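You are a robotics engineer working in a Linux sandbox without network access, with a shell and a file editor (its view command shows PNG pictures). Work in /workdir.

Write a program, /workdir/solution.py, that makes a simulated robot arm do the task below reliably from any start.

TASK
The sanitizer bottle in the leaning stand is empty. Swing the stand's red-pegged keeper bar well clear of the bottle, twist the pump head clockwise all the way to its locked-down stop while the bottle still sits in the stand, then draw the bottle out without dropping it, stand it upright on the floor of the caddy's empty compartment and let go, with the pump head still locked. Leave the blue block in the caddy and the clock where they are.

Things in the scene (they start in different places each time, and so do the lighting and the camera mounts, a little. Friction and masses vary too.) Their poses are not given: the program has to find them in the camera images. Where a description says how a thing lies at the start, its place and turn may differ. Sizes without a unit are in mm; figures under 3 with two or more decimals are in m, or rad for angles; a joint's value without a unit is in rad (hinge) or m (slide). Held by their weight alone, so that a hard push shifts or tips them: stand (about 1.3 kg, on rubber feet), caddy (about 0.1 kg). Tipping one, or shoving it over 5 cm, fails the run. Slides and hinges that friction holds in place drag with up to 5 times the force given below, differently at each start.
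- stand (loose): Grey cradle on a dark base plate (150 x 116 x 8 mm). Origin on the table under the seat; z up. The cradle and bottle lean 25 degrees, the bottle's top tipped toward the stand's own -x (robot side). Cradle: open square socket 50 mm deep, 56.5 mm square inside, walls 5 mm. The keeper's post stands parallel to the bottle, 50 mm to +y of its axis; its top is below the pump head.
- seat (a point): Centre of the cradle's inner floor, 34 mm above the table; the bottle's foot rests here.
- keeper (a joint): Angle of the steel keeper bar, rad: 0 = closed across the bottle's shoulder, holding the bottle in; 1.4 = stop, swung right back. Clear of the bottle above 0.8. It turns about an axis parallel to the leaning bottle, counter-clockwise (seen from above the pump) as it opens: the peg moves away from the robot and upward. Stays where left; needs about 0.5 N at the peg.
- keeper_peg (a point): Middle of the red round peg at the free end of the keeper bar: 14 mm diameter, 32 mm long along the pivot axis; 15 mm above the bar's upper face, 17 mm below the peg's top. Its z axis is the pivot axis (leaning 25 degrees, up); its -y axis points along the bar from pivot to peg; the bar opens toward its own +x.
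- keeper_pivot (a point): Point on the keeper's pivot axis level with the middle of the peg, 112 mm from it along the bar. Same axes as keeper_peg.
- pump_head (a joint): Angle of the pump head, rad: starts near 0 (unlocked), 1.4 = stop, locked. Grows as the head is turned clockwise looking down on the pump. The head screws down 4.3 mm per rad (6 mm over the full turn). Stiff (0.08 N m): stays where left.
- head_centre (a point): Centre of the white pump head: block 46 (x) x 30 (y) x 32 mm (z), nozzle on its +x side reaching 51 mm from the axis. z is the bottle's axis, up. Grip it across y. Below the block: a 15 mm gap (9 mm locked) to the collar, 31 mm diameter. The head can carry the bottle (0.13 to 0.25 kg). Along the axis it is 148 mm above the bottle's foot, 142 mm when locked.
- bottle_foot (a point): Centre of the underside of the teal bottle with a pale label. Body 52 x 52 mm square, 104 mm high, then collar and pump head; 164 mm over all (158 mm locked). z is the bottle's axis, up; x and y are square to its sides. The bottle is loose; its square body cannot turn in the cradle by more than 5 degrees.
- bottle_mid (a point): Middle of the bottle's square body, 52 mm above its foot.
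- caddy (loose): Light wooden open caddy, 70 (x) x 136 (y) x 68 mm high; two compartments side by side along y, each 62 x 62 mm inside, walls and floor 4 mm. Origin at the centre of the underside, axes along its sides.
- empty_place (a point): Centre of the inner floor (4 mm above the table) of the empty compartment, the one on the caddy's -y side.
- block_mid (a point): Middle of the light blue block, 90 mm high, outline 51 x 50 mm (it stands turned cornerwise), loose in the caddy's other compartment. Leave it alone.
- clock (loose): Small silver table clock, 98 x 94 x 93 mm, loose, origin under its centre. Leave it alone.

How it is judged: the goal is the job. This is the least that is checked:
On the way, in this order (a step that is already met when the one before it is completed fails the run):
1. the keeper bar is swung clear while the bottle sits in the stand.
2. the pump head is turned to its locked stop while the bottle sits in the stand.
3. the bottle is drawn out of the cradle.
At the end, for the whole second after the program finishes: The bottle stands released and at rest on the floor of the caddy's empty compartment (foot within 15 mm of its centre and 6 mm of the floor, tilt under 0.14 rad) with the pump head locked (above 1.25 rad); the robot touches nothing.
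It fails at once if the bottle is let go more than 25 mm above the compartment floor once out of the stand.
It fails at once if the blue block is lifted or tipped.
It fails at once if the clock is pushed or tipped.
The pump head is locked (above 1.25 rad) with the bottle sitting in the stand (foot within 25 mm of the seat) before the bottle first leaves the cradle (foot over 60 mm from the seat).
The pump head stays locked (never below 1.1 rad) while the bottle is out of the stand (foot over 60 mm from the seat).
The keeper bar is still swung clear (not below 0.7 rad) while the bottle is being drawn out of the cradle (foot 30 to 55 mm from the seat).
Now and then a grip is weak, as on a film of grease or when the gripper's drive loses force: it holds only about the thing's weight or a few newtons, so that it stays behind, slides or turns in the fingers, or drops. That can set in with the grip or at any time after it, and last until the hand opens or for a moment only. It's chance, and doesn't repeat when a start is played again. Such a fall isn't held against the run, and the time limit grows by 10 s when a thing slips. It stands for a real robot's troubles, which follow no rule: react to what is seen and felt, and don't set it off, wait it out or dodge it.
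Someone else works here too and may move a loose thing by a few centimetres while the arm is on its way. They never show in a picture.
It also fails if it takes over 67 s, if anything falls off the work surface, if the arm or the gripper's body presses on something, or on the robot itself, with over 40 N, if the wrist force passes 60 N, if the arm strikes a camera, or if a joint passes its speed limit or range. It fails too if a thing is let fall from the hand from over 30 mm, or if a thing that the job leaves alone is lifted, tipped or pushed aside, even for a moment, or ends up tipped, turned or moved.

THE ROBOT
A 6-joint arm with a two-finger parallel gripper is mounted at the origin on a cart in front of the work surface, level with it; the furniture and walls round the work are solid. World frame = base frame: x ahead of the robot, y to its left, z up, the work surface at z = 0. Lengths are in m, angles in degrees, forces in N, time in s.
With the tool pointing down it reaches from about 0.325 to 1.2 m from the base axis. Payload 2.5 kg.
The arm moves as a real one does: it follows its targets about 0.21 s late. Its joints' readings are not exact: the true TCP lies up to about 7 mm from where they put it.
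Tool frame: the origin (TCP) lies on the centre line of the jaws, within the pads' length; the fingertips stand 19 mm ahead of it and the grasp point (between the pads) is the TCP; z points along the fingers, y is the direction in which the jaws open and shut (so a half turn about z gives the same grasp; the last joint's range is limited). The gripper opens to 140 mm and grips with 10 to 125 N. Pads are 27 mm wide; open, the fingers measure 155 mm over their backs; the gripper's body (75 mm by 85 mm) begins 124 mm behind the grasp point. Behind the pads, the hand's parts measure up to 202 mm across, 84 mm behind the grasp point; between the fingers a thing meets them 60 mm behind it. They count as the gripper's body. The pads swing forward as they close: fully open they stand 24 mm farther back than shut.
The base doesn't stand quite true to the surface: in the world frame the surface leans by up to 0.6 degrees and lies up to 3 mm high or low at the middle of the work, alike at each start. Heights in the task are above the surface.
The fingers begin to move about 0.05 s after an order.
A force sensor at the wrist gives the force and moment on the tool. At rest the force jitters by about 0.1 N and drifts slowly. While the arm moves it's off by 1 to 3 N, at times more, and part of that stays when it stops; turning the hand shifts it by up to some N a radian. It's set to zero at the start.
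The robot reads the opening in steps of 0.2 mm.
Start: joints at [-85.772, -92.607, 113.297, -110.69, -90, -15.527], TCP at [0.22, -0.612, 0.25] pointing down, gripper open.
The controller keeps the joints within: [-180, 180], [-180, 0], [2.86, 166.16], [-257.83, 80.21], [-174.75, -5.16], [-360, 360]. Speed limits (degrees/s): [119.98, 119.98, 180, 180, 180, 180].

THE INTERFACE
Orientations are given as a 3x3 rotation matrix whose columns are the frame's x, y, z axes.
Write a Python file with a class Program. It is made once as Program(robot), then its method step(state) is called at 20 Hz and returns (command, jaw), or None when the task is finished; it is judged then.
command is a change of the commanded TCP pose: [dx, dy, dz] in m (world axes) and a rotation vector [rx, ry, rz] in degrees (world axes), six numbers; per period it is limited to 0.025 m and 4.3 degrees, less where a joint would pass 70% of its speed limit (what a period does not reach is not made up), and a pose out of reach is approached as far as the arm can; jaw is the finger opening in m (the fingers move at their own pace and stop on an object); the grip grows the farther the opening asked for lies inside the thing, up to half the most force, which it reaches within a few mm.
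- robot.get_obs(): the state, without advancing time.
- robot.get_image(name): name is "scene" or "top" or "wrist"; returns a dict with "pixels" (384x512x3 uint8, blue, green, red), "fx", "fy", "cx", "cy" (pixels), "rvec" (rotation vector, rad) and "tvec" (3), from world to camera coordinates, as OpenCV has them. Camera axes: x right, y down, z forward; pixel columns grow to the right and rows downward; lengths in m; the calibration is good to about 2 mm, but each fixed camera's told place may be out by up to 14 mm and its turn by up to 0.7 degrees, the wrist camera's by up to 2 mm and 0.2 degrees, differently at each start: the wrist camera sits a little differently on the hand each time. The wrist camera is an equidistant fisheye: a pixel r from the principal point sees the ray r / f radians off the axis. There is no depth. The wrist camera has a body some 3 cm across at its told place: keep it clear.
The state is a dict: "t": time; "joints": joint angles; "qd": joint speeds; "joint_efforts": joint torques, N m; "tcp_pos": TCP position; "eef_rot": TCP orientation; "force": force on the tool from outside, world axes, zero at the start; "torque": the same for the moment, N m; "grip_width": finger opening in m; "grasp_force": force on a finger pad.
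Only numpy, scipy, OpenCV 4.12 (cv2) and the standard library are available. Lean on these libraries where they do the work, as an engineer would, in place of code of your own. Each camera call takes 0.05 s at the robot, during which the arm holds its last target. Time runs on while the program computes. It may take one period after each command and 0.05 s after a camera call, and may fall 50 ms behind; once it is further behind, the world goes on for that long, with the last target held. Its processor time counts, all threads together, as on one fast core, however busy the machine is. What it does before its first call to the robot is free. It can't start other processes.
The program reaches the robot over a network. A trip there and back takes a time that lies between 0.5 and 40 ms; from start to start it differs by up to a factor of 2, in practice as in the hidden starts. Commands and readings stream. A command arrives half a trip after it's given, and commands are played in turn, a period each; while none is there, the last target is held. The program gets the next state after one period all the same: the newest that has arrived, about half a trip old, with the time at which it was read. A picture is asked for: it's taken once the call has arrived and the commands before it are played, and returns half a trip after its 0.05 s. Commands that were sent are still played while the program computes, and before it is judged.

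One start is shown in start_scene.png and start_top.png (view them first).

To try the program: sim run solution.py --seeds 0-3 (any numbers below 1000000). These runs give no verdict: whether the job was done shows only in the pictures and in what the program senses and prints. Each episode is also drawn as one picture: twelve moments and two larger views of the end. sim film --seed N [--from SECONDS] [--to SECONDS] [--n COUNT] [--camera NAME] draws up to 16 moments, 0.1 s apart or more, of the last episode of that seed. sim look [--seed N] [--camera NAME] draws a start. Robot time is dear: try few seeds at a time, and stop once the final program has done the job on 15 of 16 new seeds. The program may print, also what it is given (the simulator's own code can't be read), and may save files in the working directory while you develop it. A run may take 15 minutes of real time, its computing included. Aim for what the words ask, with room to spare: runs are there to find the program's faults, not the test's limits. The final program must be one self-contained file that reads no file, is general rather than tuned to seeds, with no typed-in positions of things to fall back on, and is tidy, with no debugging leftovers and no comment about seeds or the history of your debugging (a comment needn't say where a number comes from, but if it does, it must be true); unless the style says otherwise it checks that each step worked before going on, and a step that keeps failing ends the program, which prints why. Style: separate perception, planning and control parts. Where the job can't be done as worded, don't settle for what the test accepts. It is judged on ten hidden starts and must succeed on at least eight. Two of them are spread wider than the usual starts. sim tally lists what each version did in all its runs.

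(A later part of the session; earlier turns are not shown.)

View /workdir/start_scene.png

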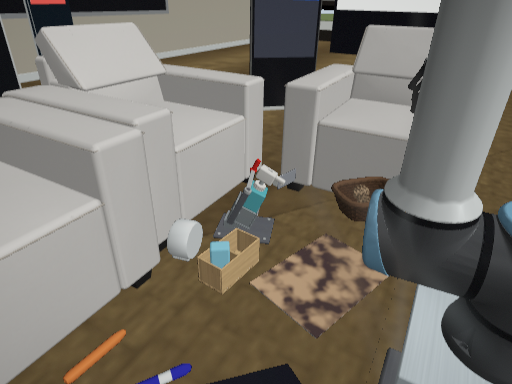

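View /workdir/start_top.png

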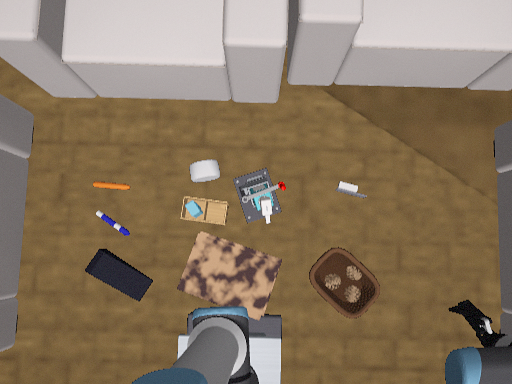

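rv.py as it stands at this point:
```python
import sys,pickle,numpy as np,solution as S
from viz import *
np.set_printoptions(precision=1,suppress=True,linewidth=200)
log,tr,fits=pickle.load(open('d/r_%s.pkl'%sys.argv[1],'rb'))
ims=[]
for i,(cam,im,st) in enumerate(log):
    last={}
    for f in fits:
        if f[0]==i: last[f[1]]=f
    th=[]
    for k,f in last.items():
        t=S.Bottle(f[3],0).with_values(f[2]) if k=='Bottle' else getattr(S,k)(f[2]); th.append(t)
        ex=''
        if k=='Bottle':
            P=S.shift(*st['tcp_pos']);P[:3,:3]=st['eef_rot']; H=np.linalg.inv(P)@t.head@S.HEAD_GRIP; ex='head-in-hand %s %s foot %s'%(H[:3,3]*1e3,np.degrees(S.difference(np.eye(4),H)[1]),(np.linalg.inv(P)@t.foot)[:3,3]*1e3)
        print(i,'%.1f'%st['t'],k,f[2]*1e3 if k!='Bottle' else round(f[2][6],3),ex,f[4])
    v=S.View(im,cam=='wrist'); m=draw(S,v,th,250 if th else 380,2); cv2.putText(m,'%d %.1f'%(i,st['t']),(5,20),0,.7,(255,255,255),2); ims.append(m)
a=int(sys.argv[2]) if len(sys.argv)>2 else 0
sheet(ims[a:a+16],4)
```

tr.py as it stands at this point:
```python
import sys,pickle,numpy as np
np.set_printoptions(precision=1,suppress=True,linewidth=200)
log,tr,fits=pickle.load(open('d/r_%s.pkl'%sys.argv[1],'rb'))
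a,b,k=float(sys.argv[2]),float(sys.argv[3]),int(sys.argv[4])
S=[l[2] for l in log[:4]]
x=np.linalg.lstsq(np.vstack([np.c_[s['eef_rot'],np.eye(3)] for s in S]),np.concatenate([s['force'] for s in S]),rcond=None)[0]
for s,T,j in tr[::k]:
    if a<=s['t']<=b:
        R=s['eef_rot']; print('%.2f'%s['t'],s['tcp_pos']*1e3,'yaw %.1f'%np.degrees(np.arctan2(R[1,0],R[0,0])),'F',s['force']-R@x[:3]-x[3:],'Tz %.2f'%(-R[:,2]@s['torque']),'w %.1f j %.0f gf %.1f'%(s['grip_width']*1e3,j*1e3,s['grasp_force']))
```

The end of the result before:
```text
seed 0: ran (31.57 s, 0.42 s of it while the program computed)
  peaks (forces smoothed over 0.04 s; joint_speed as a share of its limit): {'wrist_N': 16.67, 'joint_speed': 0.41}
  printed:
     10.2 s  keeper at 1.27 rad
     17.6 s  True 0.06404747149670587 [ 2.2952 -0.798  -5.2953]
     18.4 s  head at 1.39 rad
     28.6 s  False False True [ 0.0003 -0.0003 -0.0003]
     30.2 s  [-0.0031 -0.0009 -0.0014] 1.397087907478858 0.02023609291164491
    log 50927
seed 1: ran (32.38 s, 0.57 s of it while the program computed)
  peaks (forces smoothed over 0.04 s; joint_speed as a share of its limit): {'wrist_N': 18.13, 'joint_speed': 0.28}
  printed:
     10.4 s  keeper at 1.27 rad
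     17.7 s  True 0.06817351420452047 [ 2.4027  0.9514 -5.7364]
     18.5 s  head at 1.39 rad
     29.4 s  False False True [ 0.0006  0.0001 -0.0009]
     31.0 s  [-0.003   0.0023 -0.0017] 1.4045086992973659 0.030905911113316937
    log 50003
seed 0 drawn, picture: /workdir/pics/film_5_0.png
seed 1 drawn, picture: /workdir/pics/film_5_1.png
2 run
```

```bash
cd /workdir; python3 rv.py 50927; python3 tr.py 50927 5 31 3
```

View /workdir/m.png

View /workdir/pics/film_5_1.png

```text
0 0.0 Stand [ 622.   117.9   -3.8 -336.8   -3.9    8.1   90.3]  {'PLATE': 0.99, 'HUB': 1.0, 'BAR': 1.0, 'PEG_FLANGE': 1.0, 'PEG': 1.0}
0 0.0 Caddy [ 641.6 -196.4    3.8  154.7   -0.3   -0.6]  {'RIM': 0.99, 'OPENING': 0.69}
1 4.0 Stand [ 618.   123.7    1.8 -322.5    7.7   -0.9   88.3]  {'PLATE': 0.97, 'HUB': 1.0, 'BAR': 0.92, 'PEG_FLANGE': 1.0, 'PEG': 0.88}
1 4.0 Bottle 0.044 head-in-hand [-69.1  35.1  51.3] [  1.4   2.2 -84.2] foot [-67.4  29.1 199. ] {'BODY': 1.0, 'HEAD': 1.0, 'NOZZLE': 0.65}
2 10.2 Stand [ 615.5  123.1    0.8 -320.5    2.3    7.7 1270.2]  {'PLATE': 1.0, 'HUB': 1.0, 'BAR': 1.0, 'PEG_FLANGE': 0.62, 'PEG': 0.75}
2 10.2 Bottle 0.005 head-in-hand [-1.   3.7 58.5] [ 1.2 -0.3 -1. ] foot [ -1.8   0.6 206.4] {'BODY': 1.0, 'HEAD': 1.0, 'NOZZLE': 0.79}
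3 11.9 Stand [ 615.5  122.7    2.2 -322.6    3.5    4.5 1272.5]  {'PLATE': 0.99, 'HUB': 1.0, 'BAR': 1.0, 'PEG_FLANGE': 0.5, 'PEG': 0.9}
3 11.9 Bottle 0.006 head-in-hand [ 0.4  0.6 -0.2] [0.1 0.3 0.2] foot [  1.2   0.3 147.8] {'BODY': 1.0, 'HEAD': 1.0, 'NOZZLE': 0.94}
4 18.4 Bottle 1.395 head-in-hand [-0.7 -0.1  1.4] [ 0.1  1.1 -0.1] foot [  2.1  -0.3 143.3] {'BODY': 1.0, 'HEAD': 1.0, 'NOZZLE': 1.0}
5 20.1 Bottle 1.412 head-in-hand [-0.1 -0.   0.4] [ 0.  -0.9  0.1] foot [ -2.2  -0.1 142.3] {'BODY': 0.98, 'HEAD': 1.0, 'NOZZLE': 0.94}
6 23.5 Bottle 1.413 head-in-hand [-0.  -0.   0.1] [ 0.  -0.9 -0.1] foot [ -2.3  -0.  142. ] {'BODY': 0.95, 'HEAD': 1.0, 'NOZZLE': 0.72}
6 23.5 Caddy [ 639.7 -193.     7.1  161.8    1.8   -0.7]  {'RIM': 0.99, 'OPENING': 0.85}
7 24.5 Bottle 1.41 head-in-hand [ 0.  -0.1  0.2] [-0.  -0.9 -0.1] foot [ -2.3   0.  142.1] {'BODY': 0.95, 'HEAD': 1.0, 'NOZZLE': 0.72}
7 24.5 Caddy [ 639.5 -193.3    6.1  162.1    1.1   -0.6]  {'RIM': 1.0, 'OPENING': 0.81}
8 30.2 Bottle 1.397 head-in-hand [-0.5  1.3 60.8] [ 0.5 -2.  -2.5] foot [ -5.5   0.3 202.7] {'BODY': 0.83, 'HEAD': 1.0, 'NOZZLE': 0.74}
5.01 [555.8  77.9 207.1] yaw -103.9 F [ 0.3 -0.3  0.2] Tz -0.01 w 34.0 j 34 gf 0.0
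5.16 [560.1  76.6 197.5] yaw -103.9 F [-0.5 -0.4 -0.6] Tz -0.01 w 34.0 j 34 gf 0.0
5.31 [564.   75.3 188.4] yaw -103.9 F [ 0.3 -0.4 -0.6] Tz -0.01 w 34.0 j 34 gf 0.0
5.46 [566.6  74.5 182.4] yaw -103.9 F [-0.  -0.3 -0.1] Tz -0.01 w 34.0 j 34 gf 0.0
5.61 [567.6  74.2 180.1] yaw -103.9 F [0.2 0.  0. ] Tz -0.02 w 34.0 j 34 gf 0.0
5.76 [567.9  74.1 179.5] yaw -103.9 F [ 0.2 -0.1 -0. ] Tz -0.01 w 28.0 j 17 gf 0.0
5.91 [567.9  74.1 179.4] yaw -103.9 F [ 0.1  0.  -0. ] Tz -0.00 w 17.0 j 17 gf 0.0
6.06 [568.   74.1 179.4] yaw -103.9 F [ 0.1 -0.1  0.1] Tz -0.02 w 17.0 j 17 gf 0.0
6.21 [568.5  74.  179.6] yaw -103.6 F [-0.3 -0.2 -0. ] Tz -0.02 w 17.0 j 17 gf 0.0
6.36 [572.1  73.3 181.2] yaw -101.6 F [-1.9 -0.1  0.2] Tz -0.02 w 17.0 j 17 gf 0.6
6.51 [580.7  72.3 185.2] yaw -97.2 F [-2.8 -1.4 -0.1] Tz -0.01 w 17.0 j 17 gf 0.7
6.66 [592.6  72.1 190.5] yaw -91.1 F [-0.8 -1.3  0.1] Tz -0.01 w 17.0 j 17 gf 0.7
6.81 [605.3  73.4 196. ] yaw -84.5 F [-1.1 -1.9  0.1] Tz -0.02 w 17.0 j 17 gf 0.7
6.96 [618.1  76.6 201.3] yaw -77.6 F [-1.5 -1.   0.2] Tz -0.02 w 17.0 j 17 gf 0.7
7.11 [630.6  81.4 206.1] yaw -70.5 F [-1.4  0.2 -0.1] Tz -0.03 w 17.0 j 17 gf 0.6
7.26 [642.4  88.  210.3] yaw -63.3 F [-1.6  0.7 -0.9] Tz -0.05 w 17.0 j 17 gf 0.6
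7.41 [653.5  96.  214.1] yaw -55.8 F [-1.6  0.3 -0.7] Tz -0.03 w 17.0 j 17 gf 0.6
7.56 [663.6 105.3 217.2] yaw -48.3 F [-0.8  0.1 -1.1] Tz -0.03 w 17.0 j 17 gf 0.6
7.71 [671.1 113.8 219.4] yaw -42.1 F [-1.1  0.3 -0.7] Tz -0.01 w 17.0 j 17 gf 0.5
7.86 [675.1 118.9 220.4] yaw -38.5 F [-0.8 -0.1 -0.2] Tz -0.03 w 17.0 j 17 gf 0.5
8.01 [676.3 120.6 220.7] yaw -37.3 F [-1.3 -0.4 -0.5] Tz -0.02 w 17.0 j 17 gf 0.5
8.16 [676.6 121.  220.8] yaw -37.0 F [-1.2 -0.3 -0.5] Tz -0.02 w 17.0 j 34 gf 0.5
8.31 [676.8 121.1 221. ] yaw -36.9 F [-0.1 -0.1  0.1] Tz 0.01 w 34.0 j 34 gf 0.0
8.46 [676.9 121.1 221. ] yaw -36.9 F [0.  0.  0.1] Tz -0.01 w 34.0 j 34 gf 0.0
8.61 [676.6 121.2 221.3] yaw -36.9 F [ 0.1 -0.4 -0.6] Tz -0.01 w 34.0 j 34 gf 0.0
8.76 [673.3 122.2 228.3] yaw -36.9 F [ 1.2  0.1 -1.1] Tz -0.00 w 34.0 j 34 gf 0.0
8.91 [665.4 124.8 247.1] yaw -36.9 F [-0.1 -0.4  0.2] Tz 0.00 w 34.0 j 34 gf 0.0
9.06 [657.6 127.4 265.5] yaw -36.9 F [-0.6 -0.1  1.1] Tz -0.01 w 39.9 j 140 gf 0.0
9.21 [650.4 129.2 271.5] yaw -36.4 F [ 0.4 -0.7  0.6] Tz -0.00 w 77.3 j 140 gf 0.0
9.36 [634.2 132.9 266.3] yaw -34.3 F [1.1 0.1 1. ] Tz -0.01 w 114.8 j 140 gf 0.0
9.51 [605.6 139.5 253.6] yaw -30.4 F [0.1 0.  0.2] Tz -0.00 w 140.0 j 140 gf 0.0
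9.66 [572.3 147.  238.2] yaw -25.8 F [ 0.  -0.4  0.1] Tz 0.01 w 140.0 j 140 gf 0.0
9.81 [546.8 152.6 226.3] yaw -22.2 F [-1.1  0.1 -0.5] Tz 0.01 w 140.0 j 140 gf 0.0
9.96 [534.7 155.1 220.7] yaw -20.4 F [-0.8  0.1 -0.5] Tz 0.02 w 140.0 j 140 gf 0.0
10.11 [531.4 155.7 219.1] yaw -19.9 F [-0.2  0.1  0. ] Tz -0.01 w 140.0 j 140 gf 0.0
10.43 [530.5 155.9 218.7] yaw -19.8 F [ 0.3 -0.1  0.1] Tz 0.01 w 140.0 j 70 gf 0.0
10.57 [530.8 155.6 218. ] yaw -19.7 F [0.  0.1 0.3] Tz 0.01 w 109.4 j 70 gf 0.0
10.72 [532.6 153.5 213.1] yaw -19.4 F [ 0.1 -0.2  0.2] Tz 0.01 w 72.2 j 70 gf 0.0
10.88 [534.9 150.6 206.1] yaw -18.9 F [-0.  -0.3 -0.2] Tz 0.02 w 70.1 j 70 gf 0.0
11.03 [536.5 149.1 202. ] yaw -18.7 F [-0.1 -0.2  0.3] Tz 0.00 w 70.1 j 70 gf 0.0
11.18 [538.8 148.1 197.3] yaw -18.7 F [-0.6  0.1  0.1] Tz 0.01 w 70.1 j 70 gf 0.0
11.32 [542.5 146.9 189.6] yaw -18.7 F [-0.6 -0.1  0.2] Tz 0.01 w 70.1 j 70 gf 0.0
11.47 [546.8 145.4 180.4] yaw -18.7 F [ 0.2 -0.1 -0.8] Tz 0.01 w 70.1 j 70 gf 0.0
11.62 [550.4 144.1 172.6] yaw -18.7 F [-0.1 -0.2  0.2] Tz 0.01 w 70.1 j 70 gf 0.0
11.78 [552.5 143.4 168.1] yaw -18.7 F [ 0.2 -0.1  0. ] Tz -0.01 w 70.1 j 70 gf 0.0
11.93 [553.2 143.2 166.7] yaw -18.7 F [-0.  -0.1  0.1] Tz -0.00 w 70.1 j 70 gf 0.0
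12.23 [553.4 143.1 166.3] yaw -18.7 F [0.1 0.2 0. ] Tz 0.01 w 70.1 j 70 gf 0.0
12.38 [553.4 143.  166.5] yaw -18.7 F [0.1 0.3 0. ] Tz 0.00 w 70.1 j 70 gf 0.0
12.53 [553.3 142.7 166.8] yaw -18.8 F [0.1 0.3 0.1] Tz 0.02 w 70.1 j 18 gf 0.0
12.68 [553.3 142.6 167. ] yaw -18.9 F [ 0.1  0.1 -0.1] Tz 0.01 w 51.9 j 18 gf 0.0
12.83 [553.4 142.6 167.3] yaw -18.9 F [-2.7  0.2  4.2] Tz -0.01 w 28.3 j 18 gf 61.0
12.98 [553.4 142.5 167.3] yaw -18.9 F [-2.3  0.2  3.8] Tz -0.01 w 28.3 j 18 gf 60.9
13.13 [553.5 142.5 167.6] yaw -18.9 F [ 0.1 -0.  -1.5] Tz -0.01 w 28.3 j 18 gf 61.0
13.28 [554.9 142.3 170. ] yaw -18.9 F [ 0.6 -0.4 -1.4] Tz 0.00 w 28.3 j 18 gf 61.0
13.43 [555.9 142.2 171.8] yaw -18.9 F [ 0.5 -0.1 -1. ] Tz 0.00 w 28.3 j 18 gf 61.0
13.58 [556.1 142.1 172.3] yaw -18.9 F [ 0.7 -0.1 -1.3] Tz 0.01 w 28.3 j 18 gf 61.0
13.73 [556.2 142.1 172.4] yaw -19.3 F [ 0.8 -0.3 -1. ] Tz 0.03 w 28.3 j 18 gf 61.0
13.88 [556.3 142.1 172.4] yaw -21.4 F [ 1.  -1.  -0.8] Tz 0.07 w 28.3 j 18 gf 61.1
14.03 [556.6 142.  172.2] yaw -26.3 F [ 1.4 -1.  -0.3] Tz 0.10 w 28.3 j 18 gf 61.1
14.18 [556.8 141.9 171.9] yaw -32.8 F [ 1.5 -1.1  0.2] Tz 0.10 w 28.3 j 18 gf 61.1
14.33 [557.  141.9 171.4] yaw -39.7 F [ 1.8 -1.2  0.1] Tz 0.09 w 28.3 j 18 gf 61.1
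14.48 [557.2 141.8 171. ] yaw -46.7 F [ 1.6 -1.   0.1] Tz 0.09 w 28.3 j 18 gf 61.1
14.63 [557.4 141.7 170.6] yaw -53.6 F [ 1.7 -1.4  0.1] Tz 0.09 w 28.3 j 18 gf 61.2
14.78 [557.6 141.7 170.1] yaw -60.4 F [ 1.7 -1.1  0.8] Tz 0.09 w 28.3 j 18 gf 61.2
14.93 [557.8 141.6 169.7] yaw -67.0 F [ 1.7 -1.4  0.1] Tz 0.08 w 28.3 j 18 gf 61.2
15.08 [558.  141.5 169.2] yaw -73.4 F [ 1.5 -0.9  0.4] Tz 0.08 w 28.3 j 18 gf 61.2
15.23 [558.2 141.5 168.8] yaw -79.8 F [ 2.1 -1.4  0. ] Tz 0.07 w 28.3 j 18 gf 61.2
15.38 [558.4 141.4 168.3] yaw -86.0 F [ 1.7 -1.8  0.3] Tz 0.08 w 28.3 j 18 gf 61.2
15.53 [558.5 141.3 167.9] yaw -91.5 F [ 1.5 -1.7  0.2] Tz 0.06 w 28.3 j 18 gf 61.2
15.68 [558.6 141.3 167.7] yaw -95.0 F [ 2.1 -1.5  0.2] Tz 0.08 w 28.3 j 18 gf 61.2
15.83 [558.7 141.3 167.5] yaw -96.4 F [ 1.7 -1.4  0.4] Tz 0.07 w 28.3 j 18 gf 61.2
15.98 [558.7 141.3 167.5] yaw -96.7 F [ 1.7 -1.4  0.3] Tz 0.06 w 28.3 j 18 gf 61.2
16.13 [558.7 141.3 167.5] yaw -96.8 F [ 1.6 -1.5  0.3] Tz 0.07 w 28.3 j 18 gf 61.2
16.28 [558.7 141.3 167.5] yaw -97.1 F [ 1.5 -1.5  0.2] Tz 0.08 w 28.3 j 18 gf 61.2
16.43 [558.7 141.3 167.5] yaw -97.9 F [ 1.3 -2.   0.5] Tz 0.07 w 28.3 j 18 gf 61.2
16.58 [558.8 141.2 167.3] yaw -99.0 F [ 1.5 -1.6  0.4] Tz 0.07 w 28.3 j 18 gf 61.2
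16.73 [558.8 141.2 167.3] yaw -100.4 F [ 1.5 -1.3  0.6] Tz 0.08 w 28.3 j 18 gf 61.2
16.88 [558.9 141.2 167.1] yaw -101.7 F [ 1.9 -1.8  0.6] Tz 0.08 w 28.3 j 18 gf 61.2
17.03 [558.9 141.2 167.1] yaw -103.1 F [ 1.5 -1.8  0.9] Tz 0.08 w 28.3 j 18 gf 61.2
17.18 [559.  141.2 167. ] yaw -104.4 F [ 2.2 -1.4  0.3] Tz 0.29 w 28.3 j 18 gf 61.2
17.33 [559.1 141.2 167. ] yaw -105.7 F [ 4.  -0.7 -0.5] Tz 0.66 w 28.3 j 18 gf 61.2
17.48 [559.1 141.2 167. ] yaw -105.3 F [ 3.6 -0.4 -2. ] Tz 0.43 w 28.3 j 18 gf 61.1
17.63 [559.1 141.2 167. ] yaw -105.0 F [ 3.2 -0.2 -2.2] Tz 0.32 w 28.3 j 18 gf 61.1
17.78 [559.1 141.2 167.1] yaw -104.9 F [ 2.9 -0.3 -2. ] Tz 0.27 w 28.3 j 18 gf 61.1
17.93 [559.1 141.1 167.1] yaw -103.9 F [ 1.2 -1.2 -0.2] Tz 0.07 w 28.3 j 18 gf 61.3
18.08 [559.  141.1 167. ] yaw -102.0 F [ 0.9 -0.6 -1. ] Tz 0.01 w 28.3 j 18 gf 61.3
18.23 [559.  141.2 166.9] yaw -100.8 F [ 0.4 -0.5 -1.2] Tz -0.01 w 28.3 j 18 gf 61.4
18.38 [558.9 141.2 166.8] yaw -100.5 F [ 0.6  0.1 -1.2] Tz -0.01 w 28.3 j 18 gf 61.4
18.60 [558.9 141.2 166.9] yaw -100.3 F [ 0.2 -0.2 -1.3] Tz -0.01 w 28.3 j 18 gf 61.4
18.75 [557.9 141.5 168.9] yaw -100.3 F [ 0.5 -0.3 -1.6] Tz -0.02 w 28.3 j 18 gf 61.3
18.90 [555.4 142.3 174.7] yaw -100.3 F [ 0.6 -0.2 -1.8] Tz -0.02 w 28.3 j 18 gf 61.4
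19.05 [551.4 143.7 183.9] yaw -100.3 F [ 0.2 -0.3 -1.5] Tz -0.03 w 28.3 j 18 gf 61.4
19.20 [546.9 145.2 194.3] yaw -100.3 F [-0.1 -0.2 -1.2] Tz -0.02 w 28.3 j 18 gf 61.4
19.35 [542.3 146.7 205. ] yaw -100.3 F [ 0.1 -0.3 -2. ] Tz -0.02 w 28.3 j 18 gf 61.4
19.50 [537.6 148.2 215.7] yaw -100.3 F [ 0.1  0.  -1.4] Tz -0.02 w 28.3 j 18 gf 61.4
19.65 [533.4 149.6 225.4] yaw -100.3 F [ 0.   0.2 -1.1] Tz -0.02 w 28.3 j 18 gf 61.4
19.80 [530.7 150.6 231.8] yaw -100.3 F [-0.1  0.2 -1.1] Tz -0.02 w 28.3 j 18 gf 61.4
19.95 [529.5 150.9 234.2] yaw -100.3 F [-0.  -0.2 -1.2] Tz -0.04 w 28.3 j 18 gf 61.4
20.17 [529.2 151.  234.8] yaw -100.3 F [ 0.1  0.  -1.3] Tz -0.03 w 28.3 j 18 gf 61.4
20.32 [528.9 151.  235.2] yaw -100.3 F [-0.1  0.1 -1.8] Tz -0.03 w 28.3 j 18 gf 61.4
20.47 [528.1 151.4 238.2] yaw -100.2 F [-0.8 -0.1 -2. ] Tz -0.02 w 28.3 j 18 gf 61.4
20.62 [526.9 152.  245.5] yaw -99.9 F [ 0.1  0.  -2. ] Tz -0.02 w 28.3 j 18 gf 61.4
20.77 [525.  152.8 255.9] yaw -99.6 F [-0.6  0.  -1.7] Tz -0.01 w 28.3 j 18 gf 61.4
20.92 [525.1 147.6 265.4] yaw -97.7 F [ 0.2  0.7 -1.3] Tz -0.00 w 28.3 j 18 gf 61.4
21.07 [530.5 128.1 268.1] yaw -91.7 F [ 0.5 -0.  -1.2] Tz -0.00 w 28.3 j 18 gf 61.4
21.22 [538.3 103.3 268.2] yaw -84.0 F [ 0.9 -0.4 -1. ] Tz 0.01 w 28.3 j 18 gf 61.4
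21.37 [546.8  77.  267.5] yaw -75.9 F [-0.2  0.2 -1.3] Tz -0.00 w 28.3 j 18 gf 61.4
21.52 [555.5  50.4 266.7] yaw -67.7 F [-0.6 -0.1 -1.5] Tz -0.00 w 28.3 j 18 gf 61.4
21.67 [564.2  23.8 265.9] yaw -59.5 F [-0.1  0.7 -1.8] Tz 0.01 w 28.3 j 18 gf 61.4
21.82 [573.   -2.9 265.1] yaw -51.3 F [ 0.7  0.5 -1.5] Tz 0.01 w 28.3 j 18 gf 61.4
21.97 [581.7 -29.6 264.3] yaw -43.1 F [-0.5  0.5 -1. ] Tz 0.02 w 28.3 j 18 gf 61.4
22.12 [590.5 -56.3 263.4] yaw -34.9 F [ 0.3 -0.2 -1.4] Tz 0.02 w 28.3 j 18 gf 61.4
22.27 [599.2 -83.  262.6] yaw -26.7 F [-0.   0.3 -0.7] Tz 0.02 w 28.3 j 18 gf 61.4
22.42 [ 607.9 -109.7  261.8] yaw -18.5 F [-0.6  0.2 -1.7] Tz 0.03 w 28.3 j 18 gf 61.4
22.57 [ 616.7 -136.5  261. ] yaw -10.3 F [-0.5  0.3 -0.8] Tz 0.03 w 28.3 j 18 gf 61.4
22.72 [ 625.4 -163.2  260.1] yaw -2.0 F [-0.3  0.  -1.1] Tz 0.05 w 28.3 j 18 gf 61.4
22.87 [ 634.1 -189.6  259.3] yaw 6.1 F [ 0.8  0.7 -1.6] Tz 0.07 w 28.3 j 18 gf 61.4
23.02 [ 641.1 -211.4  258.6] yaw 12.7 F [-0.6 -0.1 -1.3] Tz 0.07 w 28.3 j 18 gf 61.4
23.17 [ 644.9 -223.7  258.1] yaw 16.4 F [-0.3 -0.3 -1.5] Tz 0.07 w 28.3 j 18 gf 61.4
23.32 [ 646.2 -227.7  257.9] yaw 17.7 F [-0.1  0.1 -1.3] Tz 0.08 w 28.3 j 18 gf 61.4
23.47 [ 646.5 -228.6  257.9] yaw 18.0 F [-0.2  0.  -1.4] Tz 0.07 w 28.3 j 18 gf 61.4
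23.68 [ 646.5 -228.8  257.8] yaw 18.1 F [-0.4  0.2 -0.9] Tz 0.07 w 28.3 j 18 gf 61.4
23.83 [ 646.5 -228.6  255.4] yaw 18.1 F [ 0.1  0.1 -0.9] Tz 0.07 w 28.3 j 18 gf 61.4
23.98 [ 646.1 -227.9  248.2] yaw 18.1 F [-0.1 -0.1 -0.8] Tz 0.08 w 28.3 j 18 gf 61.4
24.13 [ 645.5 -227.   238.1] yaw 18.2 F [-0.1  0.2 -1.5] Tz 0.07 w 28.3 j 18 gf 61.4
24.28 [ 645.  -226.2  230.7] yaw 18.2 F [ 0.1  0.3 -1.5] Tz 0.07 w 28.3 j 18 gf 61.4
24.43 [ 644.8 -226.   227.9] yaw 18.2 F [-0.1 -0.1 -1.3] Tz 0.08 w 28.3 j 18 gf 61.4
24.65 [ 644.8 -225.9  227.1] yaw 18.2 F [-0.4  0.1 -1.1] Tz 0.07 w 28.3 j 18 gf 61.4
24.80 [ 644.8 -226.   226.6] yaw 18.3 F [-0.3  0.4 -1.1] Tz 0.08 w 28.3 j 18 gf 61.4
24.95 [ 644.7 -226.1  225.3] yaw 18.3 F [-0.1  0.1 -1.4] Tz 0.06 w 28.3 j 18 gf 61.4
25.10 [ 644.6 -226.1  224.3] yaw 18.4 F [-0.3 -0.1 -1.3] Tz 0.08 w 28.3 j 18 gf 61.4
25.25 [ 644.6 -226.1  223.9] yaw 18.4 F [-0.1 -0.1 -1.3] Tz 0.07 w 28.3 j 18 gf 61.4
25.40 [ 644.7 -226.2  222.8] yaw 18.4 F [-0.2 -0.  -1.2] Tz 0.07 w 28.3 j 18 gf 61.4
25.55 [ 644.7 -226.2  220.4] yaw 18.4 F [-0.2 -0.2 -1.3] Tz 0.08 w 28.3 j 18 gf 61.4
25.70 [ 644.7 -226.2  217.1] yaw 18.4 F [-0.4 -0.1 -1. ] Tz 0.07 w 28.3 j 18 gf 61.4
25.85 [ 644.7 -226.2  213.5] yaw 18.4 F [-0.2 -0.1 -1.2] Tz 0.08 w 28.3 j 18 gf 61.4
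26.00 [ 644.6 -226.1  210.2] yaw 18.4 F [-0.2  0.1 -1.3] Tz 0.08 w 28.3 j 18 gf 61.4
26.15 [ 644.6 -226.1  208.1] yaw 18.4 F [-0.1 -0.1 -1.4] Tz 0.07 w 28.3 j 18 gf 61.4
26.30 [ 644.7 -226.2  206.4] yaw 18.4 F [-0.1  0.2 -1.4] Tz 0.07 w 28.3 j 18 gf 61.4
26.45 [ 644.7 -226.2  202.6] yaw 18.4 F [-0.2 -0.1 -1.1] Tz 0.07 w 28.3 j 18 gf 61.4
26.60 [ 644.7 -226.2  195.7] yaw 18.4 F [-0.5  0.1 -0.9] Tz 0.08 w 28.3 j 18 gf 61.4
26.75 [ 644.7 -226.1  187.3] yaw 18.4 F [-0.2 -0.2 -1.4] Tz 0.07 w 28.3 j 18 gf 61.4
26.90 [ 644.7 -226.1  178.6] yaw 18.4 F [-0.5  0.  -1.4] Tz 0.07 w 28.3 j 18 gf 61.4
27.05 [ 644.7 -226.1  170.2] yaw 18.4 F [-0.4 -0.1 -1.4] Tz 0.08 w 28.3 j 18 gf 61.4
27.20 [ 644.6 -226.   163.9] yaw 18.4 F [-0.5 -0.1 -1.4] Tz 0.07 w 28.3 j 18 gf 61.4
27.35 [ 644.6 -226.   161. ] yaw 18.4 F [-0.1  0.  -1.7] Tz 0.07 w 28.3 j 18 gf 61.4
27.50 [ 644.7 -226.1  160.2] yaw 18.4 F [-0.1  0.2 -1.3] Tz 0.08 w 28.3 j 18 gf 61.4
27.65 [ 644.7 -226.1  159.9] yaw 18.4 F [-0.1  0.1 -1.2] Tz 0.06 w 28.3 j 18 gf 61.4
27.80 [ 644.7 -226.1  159.3] yaw 18.4 F [-0.1  0.2 -1.1] Tz 0.08 w 28.3 j 18 gf 61.4
27.95 [ 644.7 -226.1  158.1] yaw 18.4 F [-0.2 -0.1 -1.1] Tz 0.07 w 28.3 j 18 gf 61.4
28.10 [ 644.7 -226.1  156.7] yaw 18.4 F [-0.   0.  -1.2] Tz 0.06 w 28.3 j 18 gf 61.4
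28.25 [ 644.7 -226.1  155.2] yaw 18.4 F [-0.3 -0.  -1.5] Tz 0.08 w 28.3 j 18 gf 61.4
28.40 [ 644.7 -226.1  153.7] yaw 18.4 F [-0.2  0.1 -1.2] Tz 0.06 w 28.3 j 18 gf 61.4
28.55 [ 644.7 -226.1  152.2] yaw 18.4 F [-0.1  0.1 -1.5] Tz 0.06 w 28.3 j 18 gf 61.4
28.70 [ 645.3 -226.4  151.8] yaw 18.4 F [-4.6  2.9 18.1] Tz 0.07 w 28.3 j 70 gf 63.5
28.85 [ 644.8 -226.1  151.4] yaw 18.4 F [-0.1  0.2  0.2] Tz 0.08 w 59.1 j 70 gf 0.0
29.00 [ 644.8 -226.1  151.8] yaw 18.4 F [0.1 0.2 0.2] Tz 0.08 w 69.9 j 70 gf 0.0
29.15 [ 644.8 -226.1  151.8] yaw 18.4 F [-0.1  0.1  0.1] Tz 0.07 w 69.9 j 140 gf 0.0
29.30 [ 644.7 -226.1  152.6] yaw 18.4 F [-0.3  0.1  0. ] Tz 0.07 w 100.7 j 140 gf 0.0
29.45 [ 644.5 -226.2  158.5] yaw 18.4 F [-0.4  0.2 -0. ] Tz 0.07 w 137.9 j 140 gf 0.0
29.60 [ 644.4 -226.3  171.8] yaw 18.4 F [-0.5  0.4 -0.8] Tz 0.07 w 140.0 j 140 gf 0.0
29.75 [ 644.3 -226.5  189.2] yaw 18.4 F [-0.2  0.7  0.6] Tz 0.07 w 140.0 j 140 gf 0.0
29.90 [ 644.2 -226.6  203. ] yaw 18.4 F [0.  0.3 0.1] Tz 0.07 w 140.0 j 140 gf 0.0
30.05 [ 644.  -226.6  209.7] yaw 18.4 F [-0.   0.2  0.3] Tz 0.08 w 140.0 j 140 gf 0.0
30.20 [ 643.9 -226.6  211.4] yaw 18.4 F [-0.2  0.1  0.1] Tz 0.07 w 140.0 j 140 gf 0.0
```

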